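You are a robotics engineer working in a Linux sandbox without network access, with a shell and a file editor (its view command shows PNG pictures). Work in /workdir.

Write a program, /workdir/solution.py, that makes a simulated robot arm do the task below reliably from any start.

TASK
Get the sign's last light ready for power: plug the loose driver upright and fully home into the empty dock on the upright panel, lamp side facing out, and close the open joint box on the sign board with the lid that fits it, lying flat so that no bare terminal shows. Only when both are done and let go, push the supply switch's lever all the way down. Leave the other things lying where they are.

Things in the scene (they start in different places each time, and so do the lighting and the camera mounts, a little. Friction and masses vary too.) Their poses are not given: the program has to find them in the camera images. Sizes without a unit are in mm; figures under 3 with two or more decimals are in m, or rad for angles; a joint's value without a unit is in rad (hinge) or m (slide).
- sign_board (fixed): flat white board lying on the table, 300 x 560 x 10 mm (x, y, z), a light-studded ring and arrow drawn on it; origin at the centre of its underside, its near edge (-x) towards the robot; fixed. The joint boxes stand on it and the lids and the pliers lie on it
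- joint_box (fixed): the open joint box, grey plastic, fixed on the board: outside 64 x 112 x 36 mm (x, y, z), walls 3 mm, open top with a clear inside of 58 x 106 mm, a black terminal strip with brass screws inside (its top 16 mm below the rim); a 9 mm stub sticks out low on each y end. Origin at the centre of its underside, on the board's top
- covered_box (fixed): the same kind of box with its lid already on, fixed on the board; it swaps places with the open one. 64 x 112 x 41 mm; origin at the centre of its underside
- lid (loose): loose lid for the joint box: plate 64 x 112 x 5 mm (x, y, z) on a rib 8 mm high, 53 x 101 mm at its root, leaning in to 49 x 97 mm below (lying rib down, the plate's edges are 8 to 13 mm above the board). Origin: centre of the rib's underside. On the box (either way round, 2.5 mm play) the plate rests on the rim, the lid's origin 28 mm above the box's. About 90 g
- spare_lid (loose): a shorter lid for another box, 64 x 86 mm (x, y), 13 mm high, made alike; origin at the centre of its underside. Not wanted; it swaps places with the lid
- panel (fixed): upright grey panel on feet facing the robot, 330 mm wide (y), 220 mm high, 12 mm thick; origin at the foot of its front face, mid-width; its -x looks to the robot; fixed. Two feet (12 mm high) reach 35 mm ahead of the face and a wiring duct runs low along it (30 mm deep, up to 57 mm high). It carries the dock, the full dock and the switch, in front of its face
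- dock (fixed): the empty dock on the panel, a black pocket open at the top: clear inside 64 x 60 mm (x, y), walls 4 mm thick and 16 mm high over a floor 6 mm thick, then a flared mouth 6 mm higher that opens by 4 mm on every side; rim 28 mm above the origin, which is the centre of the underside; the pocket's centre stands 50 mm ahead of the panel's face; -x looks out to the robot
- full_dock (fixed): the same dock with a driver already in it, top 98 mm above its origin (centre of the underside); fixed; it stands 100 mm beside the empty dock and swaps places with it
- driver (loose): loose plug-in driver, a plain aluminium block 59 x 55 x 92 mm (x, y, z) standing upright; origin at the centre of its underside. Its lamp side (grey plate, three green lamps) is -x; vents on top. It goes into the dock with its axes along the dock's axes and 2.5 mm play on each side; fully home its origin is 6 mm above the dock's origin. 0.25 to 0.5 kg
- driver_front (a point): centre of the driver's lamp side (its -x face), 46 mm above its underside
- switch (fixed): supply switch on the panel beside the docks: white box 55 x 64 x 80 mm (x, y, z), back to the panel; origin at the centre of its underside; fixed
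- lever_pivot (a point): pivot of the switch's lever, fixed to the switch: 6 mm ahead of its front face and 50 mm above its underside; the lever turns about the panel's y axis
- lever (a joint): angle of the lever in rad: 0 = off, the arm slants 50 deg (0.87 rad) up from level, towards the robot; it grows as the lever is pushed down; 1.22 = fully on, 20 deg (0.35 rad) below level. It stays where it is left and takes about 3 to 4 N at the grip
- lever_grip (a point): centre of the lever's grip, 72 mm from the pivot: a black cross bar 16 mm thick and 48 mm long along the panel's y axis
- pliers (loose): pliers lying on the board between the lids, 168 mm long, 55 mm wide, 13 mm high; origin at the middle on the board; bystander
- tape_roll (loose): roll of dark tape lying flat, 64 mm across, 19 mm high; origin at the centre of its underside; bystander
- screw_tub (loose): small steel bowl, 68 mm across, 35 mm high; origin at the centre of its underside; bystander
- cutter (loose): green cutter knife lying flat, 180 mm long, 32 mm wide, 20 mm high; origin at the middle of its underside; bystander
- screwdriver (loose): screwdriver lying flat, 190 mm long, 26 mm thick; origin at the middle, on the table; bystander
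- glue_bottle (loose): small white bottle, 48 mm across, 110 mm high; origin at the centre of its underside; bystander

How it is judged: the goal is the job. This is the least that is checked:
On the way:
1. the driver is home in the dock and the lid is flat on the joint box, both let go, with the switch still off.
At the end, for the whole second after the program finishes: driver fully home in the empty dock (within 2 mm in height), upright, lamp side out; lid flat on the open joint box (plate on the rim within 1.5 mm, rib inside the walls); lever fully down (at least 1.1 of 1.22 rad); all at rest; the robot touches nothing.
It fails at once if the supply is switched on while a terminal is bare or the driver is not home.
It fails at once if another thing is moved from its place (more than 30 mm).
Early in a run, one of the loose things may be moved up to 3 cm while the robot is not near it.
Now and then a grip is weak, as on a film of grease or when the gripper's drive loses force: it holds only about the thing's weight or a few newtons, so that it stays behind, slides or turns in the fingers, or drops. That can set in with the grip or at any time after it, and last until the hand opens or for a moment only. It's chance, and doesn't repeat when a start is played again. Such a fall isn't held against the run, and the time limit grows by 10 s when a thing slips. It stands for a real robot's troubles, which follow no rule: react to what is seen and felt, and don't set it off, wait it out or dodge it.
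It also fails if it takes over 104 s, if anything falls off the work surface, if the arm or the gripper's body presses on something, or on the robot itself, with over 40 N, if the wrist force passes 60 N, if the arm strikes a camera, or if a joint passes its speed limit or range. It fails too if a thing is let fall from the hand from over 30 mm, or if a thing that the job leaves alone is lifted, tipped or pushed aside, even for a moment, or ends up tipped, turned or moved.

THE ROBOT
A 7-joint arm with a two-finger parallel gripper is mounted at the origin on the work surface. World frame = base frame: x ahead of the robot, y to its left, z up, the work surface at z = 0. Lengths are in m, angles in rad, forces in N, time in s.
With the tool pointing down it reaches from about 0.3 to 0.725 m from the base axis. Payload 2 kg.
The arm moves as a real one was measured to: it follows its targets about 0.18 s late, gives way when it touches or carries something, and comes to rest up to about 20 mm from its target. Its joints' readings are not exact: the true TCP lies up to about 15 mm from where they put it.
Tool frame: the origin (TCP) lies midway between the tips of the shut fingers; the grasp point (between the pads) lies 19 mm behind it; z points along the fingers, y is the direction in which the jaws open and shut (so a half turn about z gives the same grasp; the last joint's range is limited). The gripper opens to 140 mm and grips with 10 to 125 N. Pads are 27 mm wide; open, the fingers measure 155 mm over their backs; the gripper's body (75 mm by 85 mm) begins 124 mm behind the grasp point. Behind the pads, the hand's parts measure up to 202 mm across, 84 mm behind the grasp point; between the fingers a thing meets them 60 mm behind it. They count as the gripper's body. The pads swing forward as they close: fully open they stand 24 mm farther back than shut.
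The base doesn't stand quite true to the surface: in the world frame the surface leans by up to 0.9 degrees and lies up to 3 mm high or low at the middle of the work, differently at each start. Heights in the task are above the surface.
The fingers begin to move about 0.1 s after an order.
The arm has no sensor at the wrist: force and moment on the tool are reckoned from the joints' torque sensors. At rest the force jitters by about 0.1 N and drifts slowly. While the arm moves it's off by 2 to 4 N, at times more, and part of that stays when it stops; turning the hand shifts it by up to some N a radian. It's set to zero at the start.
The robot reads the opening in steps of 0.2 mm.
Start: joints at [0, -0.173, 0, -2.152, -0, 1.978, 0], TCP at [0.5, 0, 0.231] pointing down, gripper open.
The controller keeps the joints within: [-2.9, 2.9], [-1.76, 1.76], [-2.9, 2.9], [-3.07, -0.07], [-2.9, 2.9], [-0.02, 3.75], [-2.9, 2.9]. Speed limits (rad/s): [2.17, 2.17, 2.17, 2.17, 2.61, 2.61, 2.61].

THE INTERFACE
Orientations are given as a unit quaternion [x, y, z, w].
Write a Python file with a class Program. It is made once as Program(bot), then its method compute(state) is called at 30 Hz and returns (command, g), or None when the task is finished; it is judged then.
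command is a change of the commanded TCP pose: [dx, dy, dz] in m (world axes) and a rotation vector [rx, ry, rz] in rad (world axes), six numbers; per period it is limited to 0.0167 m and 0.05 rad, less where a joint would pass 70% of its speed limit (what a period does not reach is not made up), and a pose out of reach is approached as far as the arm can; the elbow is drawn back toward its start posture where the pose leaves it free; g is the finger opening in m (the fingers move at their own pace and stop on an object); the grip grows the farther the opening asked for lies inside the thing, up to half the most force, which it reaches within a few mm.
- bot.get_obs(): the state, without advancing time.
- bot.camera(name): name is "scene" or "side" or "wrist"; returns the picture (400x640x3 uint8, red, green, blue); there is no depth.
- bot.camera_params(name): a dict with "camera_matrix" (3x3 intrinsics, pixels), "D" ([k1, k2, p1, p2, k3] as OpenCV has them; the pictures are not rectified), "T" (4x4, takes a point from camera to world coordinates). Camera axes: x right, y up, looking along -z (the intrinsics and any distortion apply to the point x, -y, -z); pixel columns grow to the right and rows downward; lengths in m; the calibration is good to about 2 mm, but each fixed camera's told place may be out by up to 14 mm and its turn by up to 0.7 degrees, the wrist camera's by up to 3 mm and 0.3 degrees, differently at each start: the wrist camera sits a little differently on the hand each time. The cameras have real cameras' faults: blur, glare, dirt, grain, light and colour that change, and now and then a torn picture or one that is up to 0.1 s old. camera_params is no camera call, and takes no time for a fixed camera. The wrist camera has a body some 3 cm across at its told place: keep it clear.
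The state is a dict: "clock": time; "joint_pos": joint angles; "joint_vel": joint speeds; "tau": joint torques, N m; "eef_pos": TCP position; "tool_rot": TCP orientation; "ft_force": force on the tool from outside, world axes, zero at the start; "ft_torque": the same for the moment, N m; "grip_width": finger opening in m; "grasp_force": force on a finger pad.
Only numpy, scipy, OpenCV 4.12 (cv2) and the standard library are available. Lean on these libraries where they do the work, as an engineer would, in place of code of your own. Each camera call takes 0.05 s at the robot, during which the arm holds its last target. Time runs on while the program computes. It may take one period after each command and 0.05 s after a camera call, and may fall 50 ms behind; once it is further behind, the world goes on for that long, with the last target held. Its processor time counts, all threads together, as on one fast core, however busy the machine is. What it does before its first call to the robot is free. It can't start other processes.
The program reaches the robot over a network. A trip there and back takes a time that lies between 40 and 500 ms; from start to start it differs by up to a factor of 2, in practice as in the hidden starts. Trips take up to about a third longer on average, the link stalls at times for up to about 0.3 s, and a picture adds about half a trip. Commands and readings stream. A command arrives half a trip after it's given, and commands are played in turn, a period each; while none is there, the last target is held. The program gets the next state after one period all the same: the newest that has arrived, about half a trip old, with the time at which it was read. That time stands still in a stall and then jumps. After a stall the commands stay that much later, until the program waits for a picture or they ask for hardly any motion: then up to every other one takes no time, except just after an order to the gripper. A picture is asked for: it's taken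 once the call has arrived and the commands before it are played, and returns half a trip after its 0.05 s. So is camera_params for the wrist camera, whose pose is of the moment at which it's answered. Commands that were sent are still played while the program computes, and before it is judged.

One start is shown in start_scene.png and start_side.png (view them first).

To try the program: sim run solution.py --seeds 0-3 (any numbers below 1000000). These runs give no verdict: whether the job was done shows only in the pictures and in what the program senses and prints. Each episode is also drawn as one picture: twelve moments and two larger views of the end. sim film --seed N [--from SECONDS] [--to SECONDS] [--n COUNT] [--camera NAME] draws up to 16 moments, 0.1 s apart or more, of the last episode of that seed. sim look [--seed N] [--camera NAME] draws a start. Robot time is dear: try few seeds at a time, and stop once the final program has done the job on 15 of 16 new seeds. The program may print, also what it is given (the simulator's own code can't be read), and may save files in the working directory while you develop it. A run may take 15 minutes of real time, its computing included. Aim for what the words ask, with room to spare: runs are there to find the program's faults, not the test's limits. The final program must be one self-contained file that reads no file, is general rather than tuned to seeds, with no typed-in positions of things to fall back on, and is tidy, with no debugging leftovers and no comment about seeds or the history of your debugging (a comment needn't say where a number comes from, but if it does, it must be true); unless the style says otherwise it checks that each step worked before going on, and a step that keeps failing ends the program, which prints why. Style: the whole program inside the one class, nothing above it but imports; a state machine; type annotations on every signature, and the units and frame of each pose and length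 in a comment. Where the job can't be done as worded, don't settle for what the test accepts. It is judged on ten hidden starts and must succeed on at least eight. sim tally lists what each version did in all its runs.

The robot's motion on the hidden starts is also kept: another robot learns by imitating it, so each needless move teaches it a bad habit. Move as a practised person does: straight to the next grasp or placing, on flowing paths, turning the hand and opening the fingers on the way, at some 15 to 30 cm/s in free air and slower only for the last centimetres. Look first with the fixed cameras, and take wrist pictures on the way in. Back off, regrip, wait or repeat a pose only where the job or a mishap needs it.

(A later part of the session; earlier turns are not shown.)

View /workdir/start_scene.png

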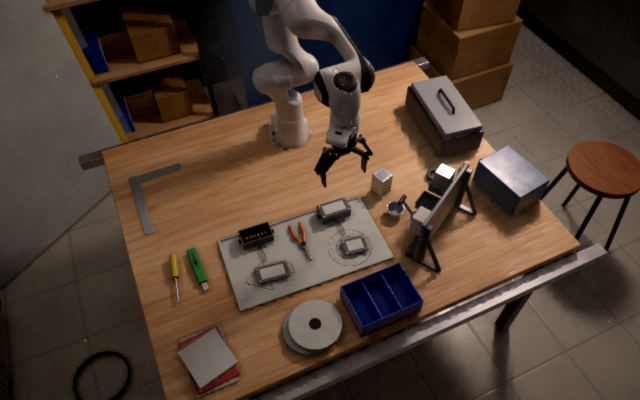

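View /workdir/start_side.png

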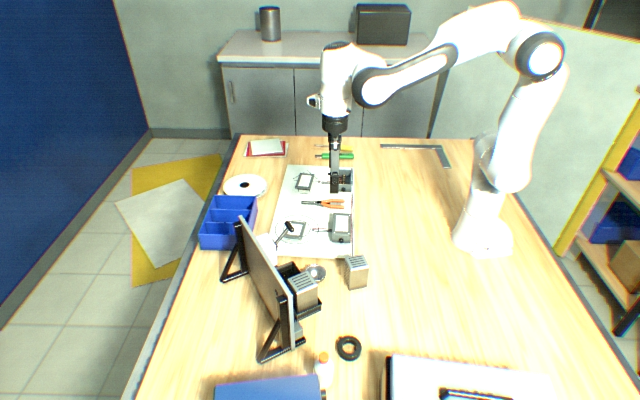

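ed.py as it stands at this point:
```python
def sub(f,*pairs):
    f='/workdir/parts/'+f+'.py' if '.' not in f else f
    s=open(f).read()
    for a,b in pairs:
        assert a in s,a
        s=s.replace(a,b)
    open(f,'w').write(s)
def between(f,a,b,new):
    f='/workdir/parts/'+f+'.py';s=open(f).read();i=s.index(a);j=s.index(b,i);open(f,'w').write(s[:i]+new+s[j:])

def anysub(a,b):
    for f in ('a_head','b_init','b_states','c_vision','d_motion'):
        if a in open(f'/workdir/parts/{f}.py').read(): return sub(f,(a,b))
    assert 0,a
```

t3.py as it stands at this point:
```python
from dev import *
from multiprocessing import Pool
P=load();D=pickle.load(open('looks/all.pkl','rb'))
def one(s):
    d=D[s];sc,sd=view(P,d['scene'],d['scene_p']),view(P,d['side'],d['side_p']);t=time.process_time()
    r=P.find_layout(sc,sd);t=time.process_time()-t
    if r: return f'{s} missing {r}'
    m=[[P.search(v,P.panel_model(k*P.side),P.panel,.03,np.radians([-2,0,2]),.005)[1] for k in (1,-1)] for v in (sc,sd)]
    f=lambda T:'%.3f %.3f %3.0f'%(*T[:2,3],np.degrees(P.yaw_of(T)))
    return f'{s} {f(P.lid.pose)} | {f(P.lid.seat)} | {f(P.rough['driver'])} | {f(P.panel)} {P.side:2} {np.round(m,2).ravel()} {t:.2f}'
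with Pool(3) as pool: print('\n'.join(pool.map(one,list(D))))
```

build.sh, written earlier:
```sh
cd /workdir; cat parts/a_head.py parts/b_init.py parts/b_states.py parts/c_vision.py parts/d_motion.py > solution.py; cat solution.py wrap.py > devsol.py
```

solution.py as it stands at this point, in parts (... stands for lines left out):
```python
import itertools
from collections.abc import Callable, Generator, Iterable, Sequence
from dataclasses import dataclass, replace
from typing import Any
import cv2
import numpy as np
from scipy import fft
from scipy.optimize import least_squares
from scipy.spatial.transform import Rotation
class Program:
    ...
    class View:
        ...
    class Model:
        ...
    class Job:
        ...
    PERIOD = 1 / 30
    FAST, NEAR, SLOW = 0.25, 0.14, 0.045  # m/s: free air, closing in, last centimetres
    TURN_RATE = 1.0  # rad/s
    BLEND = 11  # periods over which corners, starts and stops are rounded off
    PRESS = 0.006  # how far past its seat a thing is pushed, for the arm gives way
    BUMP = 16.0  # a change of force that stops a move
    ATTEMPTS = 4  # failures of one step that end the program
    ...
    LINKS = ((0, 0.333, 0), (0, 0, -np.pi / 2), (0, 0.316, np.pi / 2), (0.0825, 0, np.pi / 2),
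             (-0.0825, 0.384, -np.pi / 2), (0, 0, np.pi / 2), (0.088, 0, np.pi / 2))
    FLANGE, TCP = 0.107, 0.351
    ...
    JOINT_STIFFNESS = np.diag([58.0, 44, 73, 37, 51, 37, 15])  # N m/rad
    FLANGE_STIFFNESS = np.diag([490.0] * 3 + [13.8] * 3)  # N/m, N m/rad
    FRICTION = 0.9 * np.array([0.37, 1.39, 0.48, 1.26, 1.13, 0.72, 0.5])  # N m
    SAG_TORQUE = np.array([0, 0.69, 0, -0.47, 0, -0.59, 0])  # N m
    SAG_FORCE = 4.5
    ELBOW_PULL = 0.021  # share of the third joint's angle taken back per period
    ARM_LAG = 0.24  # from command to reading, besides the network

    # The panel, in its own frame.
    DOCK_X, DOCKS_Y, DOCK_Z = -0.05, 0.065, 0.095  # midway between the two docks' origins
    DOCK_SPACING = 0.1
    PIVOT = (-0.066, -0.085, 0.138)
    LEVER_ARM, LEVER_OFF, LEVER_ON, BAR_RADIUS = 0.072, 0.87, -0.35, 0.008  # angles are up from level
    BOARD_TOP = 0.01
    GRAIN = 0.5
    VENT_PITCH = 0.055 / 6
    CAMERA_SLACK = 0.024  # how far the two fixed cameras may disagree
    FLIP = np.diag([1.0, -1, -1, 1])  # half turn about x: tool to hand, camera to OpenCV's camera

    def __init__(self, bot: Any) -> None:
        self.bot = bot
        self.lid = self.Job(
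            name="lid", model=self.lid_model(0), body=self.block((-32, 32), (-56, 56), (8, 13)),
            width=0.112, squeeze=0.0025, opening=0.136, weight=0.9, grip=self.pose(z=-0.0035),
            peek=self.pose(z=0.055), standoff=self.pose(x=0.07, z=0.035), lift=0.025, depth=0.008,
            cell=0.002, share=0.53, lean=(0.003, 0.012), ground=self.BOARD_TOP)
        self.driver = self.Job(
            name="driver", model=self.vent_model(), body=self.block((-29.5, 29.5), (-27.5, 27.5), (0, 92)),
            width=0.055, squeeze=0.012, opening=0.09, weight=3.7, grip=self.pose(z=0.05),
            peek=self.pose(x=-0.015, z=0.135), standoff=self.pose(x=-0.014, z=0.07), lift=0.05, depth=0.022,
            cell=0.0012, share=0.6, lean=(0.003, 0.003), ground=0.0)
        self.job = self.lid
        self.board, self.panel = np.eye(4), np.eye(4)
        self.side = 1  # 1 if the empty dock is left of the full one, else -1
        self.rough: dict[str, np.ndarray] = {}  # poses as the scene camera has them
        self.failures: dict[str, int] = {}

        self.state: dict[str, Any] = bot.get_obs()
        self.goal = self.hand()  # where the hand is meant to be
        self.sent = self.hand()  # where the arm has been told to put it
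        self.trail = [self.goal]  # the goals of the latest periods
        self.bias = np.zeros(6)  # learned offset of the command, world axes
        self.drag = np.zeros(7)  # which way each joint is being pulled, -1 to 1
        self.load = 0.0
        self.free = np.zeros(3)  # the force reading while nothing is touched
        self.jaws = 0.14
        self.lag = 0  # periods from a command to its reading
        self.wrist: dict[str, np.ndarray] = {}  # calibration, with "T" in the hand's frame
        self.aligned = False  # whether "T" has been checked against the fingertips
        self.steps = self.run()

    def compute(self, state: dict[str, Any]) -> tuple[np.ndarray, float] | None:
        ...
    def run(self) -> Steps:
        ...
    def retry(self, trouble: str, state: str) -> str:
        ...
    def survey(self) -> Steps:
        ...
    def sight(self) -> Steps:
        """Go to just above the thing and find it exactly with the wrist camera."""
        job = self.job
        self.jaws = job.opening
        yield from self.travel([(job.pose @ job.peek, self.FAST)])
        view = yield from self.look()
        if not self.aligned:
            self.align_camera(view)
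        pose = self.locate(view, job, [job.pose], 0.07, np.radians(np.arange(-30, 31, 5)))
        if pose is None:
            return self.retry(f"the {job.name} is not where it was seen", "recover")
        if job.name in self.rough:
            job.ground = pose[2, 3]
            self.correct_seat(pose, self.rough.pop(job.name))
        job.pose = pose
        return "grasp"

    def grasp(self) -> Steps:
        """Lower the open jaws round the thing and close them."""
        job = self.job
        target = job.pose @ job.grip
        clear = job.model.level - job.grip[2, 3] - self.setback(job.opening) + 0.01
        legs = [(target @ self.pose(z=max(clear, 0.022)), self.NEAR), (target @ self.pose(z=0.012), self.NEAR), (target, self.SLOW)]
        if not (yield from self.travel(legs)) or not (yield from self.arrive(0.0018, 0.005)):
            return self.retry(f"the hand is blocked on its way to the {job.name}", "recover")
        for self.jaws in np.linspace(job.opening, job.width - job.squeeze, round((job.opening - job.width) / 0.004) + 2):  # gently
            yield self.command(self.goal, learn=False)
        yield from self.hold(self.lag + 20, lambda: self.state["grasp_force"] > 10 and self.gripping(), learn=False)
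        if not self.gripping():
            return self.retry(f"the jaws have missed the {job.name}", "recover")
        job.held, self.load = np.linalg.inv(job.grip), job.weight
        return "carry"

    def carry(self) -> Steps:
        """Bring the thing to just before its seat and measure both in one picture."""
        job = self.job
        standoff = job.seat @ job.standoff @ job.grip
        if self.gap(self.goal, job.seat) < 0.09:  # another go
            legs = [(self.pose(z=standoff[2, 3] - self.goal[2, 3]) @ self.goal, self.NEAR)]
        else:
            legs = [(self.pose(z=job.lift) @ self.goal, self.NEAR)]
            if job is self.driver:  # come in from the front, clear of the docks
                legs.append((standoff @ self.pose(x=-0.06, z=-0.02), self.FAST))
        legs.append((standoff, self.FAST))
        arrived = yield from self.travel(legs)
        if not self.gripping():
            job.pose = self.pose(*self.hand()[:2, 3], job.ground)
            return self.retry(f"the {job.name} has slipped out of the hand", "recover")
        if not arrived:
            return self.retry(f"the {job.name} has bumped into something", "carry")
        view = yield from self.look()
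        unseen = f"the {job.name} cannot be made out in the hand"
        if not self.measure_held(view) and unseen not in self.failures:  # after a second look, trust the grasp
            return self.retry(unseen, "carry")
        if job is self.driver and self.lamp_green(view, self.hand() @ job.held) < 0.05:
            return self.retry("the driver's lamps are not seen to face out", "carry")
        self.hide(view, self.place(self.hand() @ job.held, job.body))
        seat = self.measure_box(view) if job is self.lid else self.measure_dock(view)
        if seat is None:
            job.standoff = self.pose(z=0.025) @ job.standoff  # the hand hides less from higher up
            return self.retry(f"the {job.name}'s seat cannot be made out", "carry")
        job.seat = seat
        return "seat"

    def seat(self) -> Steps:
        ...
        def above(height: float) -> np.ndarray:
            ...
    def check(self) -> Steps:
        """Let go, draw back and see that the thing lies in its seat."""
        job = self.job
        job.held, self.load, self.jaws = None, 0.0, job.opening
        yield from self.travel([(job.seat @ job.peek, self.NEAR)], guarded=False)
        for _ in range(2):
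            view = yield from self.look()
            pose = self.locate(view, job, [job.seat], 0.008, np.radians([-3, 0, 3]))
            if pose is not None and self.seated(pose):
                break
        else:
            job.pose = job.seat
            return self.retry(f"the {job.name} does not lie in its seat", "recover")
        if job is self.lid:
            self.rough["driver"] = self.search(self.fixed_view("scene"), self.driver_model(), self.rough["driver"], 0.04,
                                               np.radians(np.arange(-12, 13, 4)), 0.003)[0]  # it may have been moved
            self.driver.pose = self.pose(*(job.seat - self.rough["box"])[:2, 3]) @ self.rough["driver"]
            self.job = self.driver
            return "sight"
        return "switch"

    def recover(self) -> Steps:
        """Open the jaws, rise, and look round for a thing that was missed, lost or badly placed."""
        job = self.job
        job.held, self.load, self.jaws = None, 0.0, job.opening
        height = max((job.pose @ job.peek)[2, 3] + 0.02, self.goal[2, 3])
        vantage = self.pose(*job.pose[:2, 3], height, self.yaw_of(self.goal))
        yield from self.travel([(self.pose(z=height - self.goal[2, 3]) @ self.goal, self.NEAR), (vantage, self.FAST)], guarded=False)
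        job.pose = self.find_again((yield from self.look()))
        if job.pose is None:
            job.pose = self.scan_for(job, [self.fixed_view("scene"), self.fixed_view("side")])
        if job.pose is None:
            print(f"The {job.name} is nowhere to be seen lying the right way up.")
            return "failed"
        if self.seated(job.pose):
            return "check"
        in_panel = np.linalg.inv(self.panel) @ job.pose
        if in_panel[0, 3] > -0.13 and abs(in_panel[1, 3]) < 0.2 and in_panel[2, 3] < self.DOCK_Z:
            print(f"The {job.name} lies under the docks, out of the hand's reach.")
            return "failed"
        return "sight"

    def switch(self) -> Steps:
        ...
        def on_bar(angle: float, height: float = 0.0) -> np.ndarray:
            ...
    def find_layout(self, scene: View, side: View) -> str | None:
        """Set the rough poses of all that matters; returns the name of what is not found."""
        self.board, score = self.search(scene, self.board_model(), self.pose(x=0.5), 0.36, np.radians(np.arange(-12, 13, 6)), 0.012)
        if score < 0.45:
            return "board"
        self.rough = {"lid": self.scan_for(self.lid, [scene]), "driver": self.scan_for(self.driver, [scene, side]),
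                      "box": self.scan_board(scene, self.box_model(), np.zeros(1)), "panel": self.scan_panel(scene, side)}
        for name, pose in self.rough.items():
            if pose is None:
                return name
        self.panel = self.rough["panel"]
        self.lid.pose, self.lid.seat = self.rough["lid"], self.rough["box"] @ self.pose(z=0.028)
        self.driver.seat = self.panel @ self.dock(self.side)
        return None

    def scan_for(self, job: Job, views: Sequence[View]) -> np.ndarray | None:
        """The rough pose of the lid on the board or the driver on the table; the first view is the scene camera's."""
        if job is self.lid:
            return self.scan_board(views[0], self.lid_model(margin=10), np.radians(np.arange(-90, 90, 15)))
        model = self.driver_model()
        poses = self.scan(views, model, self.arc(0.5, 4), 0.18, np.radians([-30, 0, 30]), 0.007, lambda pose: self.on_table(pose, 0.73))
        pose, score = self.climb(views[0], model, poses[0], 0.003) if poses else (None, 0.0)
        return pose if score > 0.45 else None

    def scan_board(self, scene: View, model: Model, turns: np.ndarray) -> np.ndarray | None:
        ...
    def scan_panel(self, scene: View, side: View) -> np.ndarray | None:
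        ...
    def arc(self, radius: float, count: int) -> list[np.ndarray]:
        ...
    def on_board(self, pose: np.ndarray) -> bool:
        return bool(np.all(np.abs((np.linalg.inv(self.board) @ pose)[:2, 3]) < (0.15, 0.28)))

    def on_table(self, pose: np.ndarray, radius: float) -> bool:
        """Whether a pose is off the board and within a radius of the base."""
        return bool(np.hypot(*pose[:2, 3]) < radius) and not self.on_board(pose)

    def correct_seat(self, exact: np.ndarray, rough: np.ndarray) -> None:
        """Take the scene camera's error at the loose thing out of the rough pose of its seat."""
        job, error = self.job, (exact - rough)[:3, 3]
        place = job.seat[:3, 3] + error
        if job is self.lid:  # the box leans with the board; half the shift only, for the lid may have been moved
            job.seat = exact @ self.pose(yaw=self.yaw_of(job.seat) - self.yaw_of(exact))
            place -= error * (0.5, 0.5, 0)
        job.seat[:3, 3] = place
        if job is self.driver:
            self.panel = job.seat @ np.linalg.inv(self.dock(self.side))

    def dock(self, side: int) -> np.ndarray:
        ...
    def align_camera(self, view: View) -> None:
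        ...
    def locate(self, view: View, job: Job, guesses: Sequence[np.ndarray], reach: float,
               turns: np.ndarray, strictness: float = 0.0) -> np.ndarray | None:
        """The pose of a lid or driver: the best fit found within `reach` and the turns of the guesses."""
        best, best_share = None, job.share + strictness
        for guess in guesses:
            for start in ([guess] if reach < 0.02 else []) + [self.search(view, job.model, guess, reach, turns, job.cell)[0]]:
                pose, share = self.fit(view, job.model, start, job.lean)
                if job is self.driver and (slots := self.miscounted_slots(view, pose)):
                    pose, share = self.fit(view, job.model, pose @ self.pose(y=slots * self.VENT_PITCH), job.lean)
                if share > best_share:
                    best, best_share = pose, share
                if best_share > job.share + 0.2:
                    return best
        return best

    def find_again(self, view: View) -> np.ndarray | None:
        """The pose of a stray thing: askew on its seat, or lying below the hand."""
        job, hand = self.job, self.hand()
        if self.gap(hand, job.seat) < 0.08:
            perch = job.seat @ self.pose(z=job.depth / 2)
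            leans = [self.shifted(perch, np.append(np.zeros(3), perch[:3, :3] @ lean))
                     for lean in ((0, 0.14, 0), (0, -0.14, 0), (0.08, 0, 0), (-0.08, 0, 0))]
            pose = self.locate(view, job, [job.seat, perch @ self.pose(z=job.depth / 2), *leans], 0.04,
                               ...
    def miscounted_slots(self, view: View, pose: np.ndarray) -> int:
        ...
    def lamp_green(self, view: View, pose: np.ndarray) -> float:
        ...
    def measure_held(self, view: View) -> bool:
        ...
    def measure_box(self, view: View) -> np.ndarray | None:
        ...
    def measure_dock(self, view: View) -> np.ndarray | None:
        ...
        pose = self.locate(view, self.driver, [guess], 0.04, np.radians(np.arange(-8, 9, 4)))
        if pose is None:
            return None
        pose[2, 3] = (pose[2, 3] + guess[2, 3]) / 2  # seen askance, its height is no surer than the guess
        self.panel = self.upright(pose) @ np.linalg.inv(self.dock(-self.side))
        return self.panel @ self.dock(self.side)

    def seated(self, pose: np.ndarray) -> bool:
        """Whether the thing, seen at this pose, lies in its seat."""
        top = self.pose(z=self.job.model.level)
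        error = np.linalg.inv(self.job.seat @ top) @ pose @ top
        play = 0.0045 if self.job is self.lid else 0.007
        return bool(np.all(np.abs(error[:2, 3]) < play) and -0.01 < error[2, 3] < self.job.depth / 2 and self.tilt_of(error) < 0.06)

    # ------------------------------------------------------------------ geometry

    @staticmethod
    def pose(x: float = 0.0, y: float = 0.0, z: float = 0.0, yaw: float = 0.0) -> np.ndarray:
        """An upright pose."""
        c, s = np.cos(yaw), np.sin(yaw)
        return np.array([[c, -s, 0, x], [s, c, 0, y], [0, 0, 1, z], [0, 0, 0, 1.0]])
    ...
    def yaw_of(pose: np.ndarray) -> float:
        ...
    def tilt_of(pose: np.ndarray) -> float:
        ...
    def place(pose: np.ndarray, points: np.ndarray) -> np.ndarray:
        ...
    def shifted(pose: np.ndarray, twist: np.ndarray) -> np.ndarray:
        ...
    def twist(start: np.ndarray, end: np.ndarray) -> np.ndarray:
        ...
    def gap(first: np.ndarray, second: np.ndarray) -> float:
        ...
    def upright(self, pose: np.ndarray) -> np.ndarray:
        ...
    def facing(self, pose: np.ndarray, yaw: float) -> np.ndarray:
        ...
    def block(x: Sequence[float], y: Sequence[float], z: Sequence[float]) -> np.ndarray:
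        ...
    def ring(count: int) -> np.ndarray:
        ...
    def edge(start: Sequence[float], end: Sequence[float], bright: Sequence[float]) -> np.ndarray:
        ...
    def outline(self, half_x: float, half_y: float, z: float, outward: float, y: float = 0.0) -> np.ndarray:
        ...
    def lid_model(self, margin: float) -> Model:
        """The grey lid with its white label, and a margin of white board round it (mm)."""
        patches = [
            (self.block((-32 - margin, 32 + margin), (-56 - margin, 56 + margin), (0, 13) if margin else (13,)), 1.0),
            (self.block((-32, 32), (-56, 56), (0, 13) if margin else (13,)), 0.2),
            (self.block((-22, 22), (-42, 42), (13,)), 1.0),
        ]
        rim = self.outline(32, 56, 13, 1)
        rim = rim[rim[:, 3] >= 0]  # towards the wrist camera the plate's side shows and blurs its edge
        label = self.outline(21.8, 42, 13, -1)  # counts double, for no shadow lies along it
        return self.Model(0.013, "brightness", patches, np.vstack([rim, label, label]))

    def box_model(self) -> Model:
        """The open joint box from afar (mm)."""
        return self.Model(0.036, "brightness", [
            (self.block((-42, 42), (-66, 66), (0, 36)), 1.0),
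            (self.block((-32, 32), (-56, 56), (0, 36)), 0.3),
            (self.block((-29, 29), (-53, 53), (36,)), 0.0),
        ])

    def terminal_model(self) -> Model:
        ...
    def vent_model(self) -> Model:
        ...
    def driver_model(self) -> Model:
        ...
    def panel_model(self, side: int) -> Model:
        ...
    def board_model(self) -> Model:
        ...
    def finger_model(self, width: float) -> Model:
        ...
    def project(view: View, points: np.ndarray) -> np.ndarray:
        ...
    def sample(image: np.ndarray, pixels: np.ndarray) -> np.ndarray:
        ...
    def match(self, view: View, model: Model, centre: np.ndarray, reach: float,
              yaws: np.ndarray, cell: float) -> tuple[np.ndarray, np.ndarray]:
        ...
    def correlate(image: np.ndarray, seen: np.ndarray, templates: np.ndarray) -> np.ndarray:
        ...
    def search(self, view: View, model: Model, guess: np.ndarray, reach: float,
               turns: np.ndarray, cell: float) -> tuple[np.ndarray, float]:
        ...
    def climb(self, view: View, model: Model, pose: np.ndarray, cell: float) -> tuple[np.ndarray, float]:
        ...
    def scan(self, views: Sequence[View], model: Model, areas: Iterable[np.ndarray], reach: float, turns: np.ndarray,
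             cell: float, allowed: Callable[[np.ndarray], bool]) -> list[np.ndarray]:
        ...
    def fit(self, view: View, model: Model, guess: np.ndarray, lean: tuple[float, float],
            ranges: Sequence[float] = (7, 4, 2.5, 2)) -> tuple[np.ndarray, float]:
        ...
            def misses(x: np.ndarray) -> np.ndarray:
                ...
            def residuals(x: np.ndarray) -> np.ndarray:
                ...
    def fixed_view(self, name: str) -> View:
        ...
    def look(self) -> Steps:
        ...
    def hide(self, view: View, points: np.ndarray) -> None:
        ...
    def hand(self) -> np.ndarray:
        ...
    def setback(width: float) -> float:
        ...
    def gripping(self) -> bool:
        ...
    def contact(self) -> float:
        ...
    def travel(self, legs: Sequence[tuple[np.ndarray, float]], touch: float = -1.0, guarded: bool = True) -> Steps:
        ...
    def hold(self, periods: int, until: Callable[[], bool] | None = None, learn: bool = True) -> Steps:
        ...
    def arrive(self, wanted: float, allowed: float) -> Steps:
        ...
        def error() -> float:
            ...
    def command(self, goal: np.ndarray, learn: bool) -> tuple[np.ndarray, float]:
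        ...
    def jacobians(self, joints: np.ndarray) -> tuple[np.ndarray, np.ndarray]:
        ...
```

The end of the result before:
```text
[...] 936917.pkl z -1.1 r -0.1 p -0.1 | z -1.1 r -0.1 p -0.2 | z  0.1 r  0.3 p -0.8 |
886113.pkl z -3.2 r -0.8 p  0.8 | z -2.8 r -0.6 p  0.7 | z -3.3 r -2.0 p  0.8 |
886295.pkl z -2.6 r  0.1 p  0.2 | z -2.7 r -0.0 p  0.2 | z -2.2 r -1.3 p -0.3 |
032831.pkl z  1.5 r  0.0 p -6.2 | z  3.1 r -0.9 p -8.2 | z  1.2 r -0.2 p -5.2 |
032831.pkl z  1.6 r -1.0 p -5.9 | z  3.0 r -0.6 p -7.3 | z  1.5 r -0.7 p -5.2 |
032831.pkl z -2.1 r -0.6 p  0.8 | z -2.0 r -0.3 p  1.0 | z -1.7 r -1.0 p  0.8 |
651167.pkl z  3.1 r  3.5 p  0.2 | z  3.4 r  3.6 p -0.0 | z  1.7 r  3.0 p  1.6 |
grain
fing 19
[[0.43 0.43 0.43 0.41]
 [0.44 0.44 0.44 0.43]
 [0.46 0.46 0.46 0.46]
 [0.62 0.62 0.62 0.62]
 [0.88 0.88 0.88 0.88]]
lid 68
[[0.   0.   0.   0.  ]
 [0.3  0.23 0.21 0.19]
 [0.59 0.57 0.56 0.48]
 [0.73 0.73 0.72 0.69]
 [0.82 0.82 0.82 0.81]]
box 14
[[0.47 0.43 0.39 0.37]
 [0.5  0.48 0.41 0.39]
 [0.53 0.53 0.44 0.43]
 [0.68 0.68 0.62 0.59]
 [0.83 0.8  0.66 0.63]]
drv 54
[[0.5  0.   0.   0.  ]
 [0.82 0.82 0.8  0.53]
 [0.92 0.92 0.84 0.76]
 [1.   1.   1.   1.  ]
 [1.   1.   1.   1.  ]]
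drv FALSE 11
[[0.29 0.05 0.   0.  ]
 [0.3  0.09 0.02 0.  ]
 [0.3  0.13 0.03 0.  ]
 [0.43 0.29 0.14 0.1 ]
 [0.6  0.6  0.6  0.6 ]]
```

```bash
cd /workdir && cat > e4.py <<'E'
from ed import *
anysub("    GRAIN = 0.5\n","    GRAIN = 0.6  # edges fainter than this may be the picture's grain\n")
anysub('''        return self.Model(0.013, "brightness", patches, np.vstack([rim, label, label]))
''','''        return self.Model(0.013, "brightness", patches, np.vstack([rim, label, label]))
''')
anysub('''                if best_share > job.share + 0.2:
                    return best
        return best
''','''                if best_share > job.share + 0.2:
                    return best
        return best

    def leaning(self, view: View, pose: np.ndarray | None) -> np.ndarray | None:
        """A located thing's pose, with a lid's lean set free: its label shows when it is propped up."""
        if pose is None or self.job is self.driver:
            return pose
        label = replace(self.lid.model, edges=self.label_edges())
        free, share = self.fit(view, label, pose, (0.1, 0.1), (4, 2.5, 2, 2))
        return free if share > 0.7 else pose
''')
anysub("label = self.outline(21.8, 42, 13, -1)  #","label = self.label_edges()  #")
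anysub('''    def box_model(''','''    def label_edges(self) -> np.ndarray:
        """Edge samples of the lid's white label (mm)."""
        return self.outline(21.8, 42, 13, -1)

    def box_model(''')
anysub("pose = self.locate(view, job, [job.seat], 0.008, np.radians([-3, 0, 3]))","pose = self.leaning(view, self.locate(view, job, [job.seat], 0.008, np.radians([-3, 0, 3])))")
anysub('''        job.pose = self.find_again((yield from self.look()))
        if job.pose is None:
            job.pose = self.scan_for(job, [self.fixed_view("scene"), self.fixed_view("side")])
        if job.pose is None:
            print(f"The {job.name} is nowhere to be seen lying the right way up.")
            return "failed"
        if self.seated(job.pose):
            return "check"
        in_panel = np.linalg.inv(self.panel) @ job.pose
        if in_panel[0, 3] > -0.13 and abs(in_panel[1, 3]) < 0.2 and in_panel[2, 3] < self.DOCK_Z:
            print(f"The {job.name} lies under the docks, out of the hand's reach.")
            return "failed"
        return "sight"
''','''        view = yield from self.look()
        job.pose = self.leaning(view, self.find_again(view))
        if job.pose is None:
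            job.pose = self.scan_for(job, [self.fixed_view("scene"), self.fixed_view("side")])
        if job.pose is None or (self.by_panel(job.pose) and job.pose[2, 3] < self.DOCK_Z):
            print(f"The {job.name} is not to be seen the right way up where the hand can reach it.")
            return "failed"
        return "check" if self.seated(job.pose) else "sight"
''')
anysub('''        yield from self.travel([(job.pose @ job.peek, self.FAST)])
''','''        peek = job.pose @ job.peek
        legs = [(peek, self.FAST)]
        if self.by_panel(self.goal) and self.goal[2, 3] > peek[2, 3]:  # stay high until clear of the docks
            legs.insert(0, (self.pose(z=self.goal[2, 3] - peek[2, 3]) @ peek, self.FAST))
        if not (yield from self.travel(legs)):
            return self.retry(f"the hand is blocked on its way to the {job.name}", "recover")
''')
anysub('''        if pose is None:
            return self.retry(f"the {job.name} is not where it was seen", "recover")
        if job.name in self.rough:
            job.ground = pose[2, 3]
            self.correct_seat(pose, self.rough.pop(job.name))
        job.pose = pose
''','''        if pose is None:
            self.vacant.append(job.pose)
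            return self.retry(f"the {job.name} is not where it was seen", "recover")
        if job.name in self.rough:
            job.pose, job.ground = pose, pose[2, 3]
            self.correct_seat(pose, self.rough.pop(job.name))
        else:  # after a mishap it may not lie flat
            job.pose = self.leaning(view, pose)
''')
anysub('''        self.failures: dict''','''        self.vacant: list[np.ndarray] = []  # places where a closer look found nothing
        self.failures: dict''')
anysub('''        self.rough = {"lid": self.scan_for(self.lid, [scene]), "driver": self.scan_for(self.driver, [scene, side]),
                      "box": self.scan_board(scene, self.box_model(), np.zeros(1)), "panel": self.scan_panel(scene, side)}
        for name, pose in self.rough.items():
            if pose is None:
                return name
        self.panel = self.rough["panel"]
''','''        panel = self.scan_panel(scene, side)
        if panel is None:
            return "panel"
        self.panel = panel
        self.rough = {"lid": self.scan_for(self.lid, [scene]), "driver": self.scan_for(self.driver, [scene, side]),
                      "box": self.scan_board(scene, self.box_model(), np.zeros(1))}
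        for name, pose in self.rough.items():
            if pose is None:
                return name
''')
anysub('''        model = self.driver_model()
        poses = self.scan(views, model, self.arc(0.5, 4), 0.18, np.radians([-30, 0, 30]), 0.007, lambda pose: self.on_table(pose, 0.73))
''','''
        def allowed(place: np.ndarray) -> bool:
            return self.on_table(place, 0.73) and not self.by_panel(place) and all(self.gap(place, other) > 0.05 for other in self.vacant)

        model = self.driver_model()
        poses = self.scan(views, model, self.arc(0.5, 4), 0.18, np.radians([-30, 0, 30]), 0.007, allowed)
''')
anysub('''    def correct_seat(''','''    def by_panel(self, pose: np.ndarray) -> bool:
        """Whether the hand, going down at this place, would meet the panel, the docks or the lever."""
        x, y = (np.linalg.inv(self.panel) @ pose)[:2, 3]
        return bool(abs(y) < 0.24 and x > (-0.18 if abs(y - self.PIVOT[1]) < 0.1 else -0.13))

    def correct_seat(''')
between('b_states' if 'def seated' in open('parts/b_states.py').read() else 'c_vision','''        top = self.pose(z=self.job.model.level)
        error''','''    # ------------------------------------------------------------------ geometry''' if 0 else "self.tilt_of(error) < 0.06)",'''        job = self.job
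        corners = job.body[job.body[:, 2] == job.body[:, 2].max()]
        errors = self.place(np.linalg.inv(job.seat) @ pose, corners) - corners
        play = 0.0045 if job is self.lid else 0.007
        return bool(np.all(np.abs(errors.mean(axis=0)[:2]) < play) and -0.011 < errors[:, 2].max() < job.depth / 2)@@''')
anysub("@@self.tilt_of(error) < 0.06)","")
E
python3 e4.py; sh build.sh; grep -n "tilt_of\|def seated" -A0 solution.py; grep -n "def seated" -A10 solution.py; OMP_NUM_THREADS=1 python3 t3.py | tail -5; OMP_NUM_THREADS=1 python3 reg2.py | grep -E "<<<|NONE" | grep -v seat:driver
```

```text
505:    def seated(self, pose: np.ndarray) -> bool:
--
526:    def tilt_of(pose: np.ndarray) -> float:
505:    def seated(self, pose: np.ndarray) -> bool:
506-        """Whether the thing, seen at this pose, lies in its seat."""
507-        job = self.job
508-        corners = job.body[job.body[:, 2] == job.body[:, 2].max()]
509-        errors = self.place(np.linalg.inv(job.seat) @ pose, corners) - corners
510-        play = 0.0045 if job is self.lid else 0.007
511-        return bool(np.all(np.abs(errors.mean(axis=0)[:2]) < play) and -0.011 < errors[:, 2].max() < job.depth / 2)
512-
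513-    # ------------------------------------------------------------------ geometry
514-
515-    @staticmethod
143 0.612 -0.019   8 | 0.460 -0.326   2 | 0.407 0.180  -8 | 0.687 0.307  28 -1 [0.53 0.35 0.67 0.55] 0.47
144 0.619 -0.034   9 | 0.457 -0.341  -2 | 0.447 0.274  20 | 0.687 0.303  30 -1 [0.73 0.49 0.74 0.49] 0.46
145 0.616 -0.030   2 | 0.453 -0.329  -2 | 0.419 0.246  46 | 0.697 0.308  29  1 [0.78 0.59 0.75 0.42] 0.48
146 0.631 -0.035   2 | 0.460 -0.334  -2 | 0.428 0.229  28 | 0.687 0.292  33  1 [0.74 0.42 0.75 0.43] 0.48
147 0.612 -0.350 -15 | 0.472 -0.026   2 | 0.451 0.305  16 | 0.683 0.300  31 -1 [0.72 0.48 0.75 0.48] 0.53
  held:driver NONE
  held:lid NONE
  seat:lid 4/5 [-75.4  -4.  -25.1   2.1  -0.8   0.1] dev [0. 0. 0. 0.] sh 0.27 <<<<
  held:lid NONE
  check:driver NONE
```

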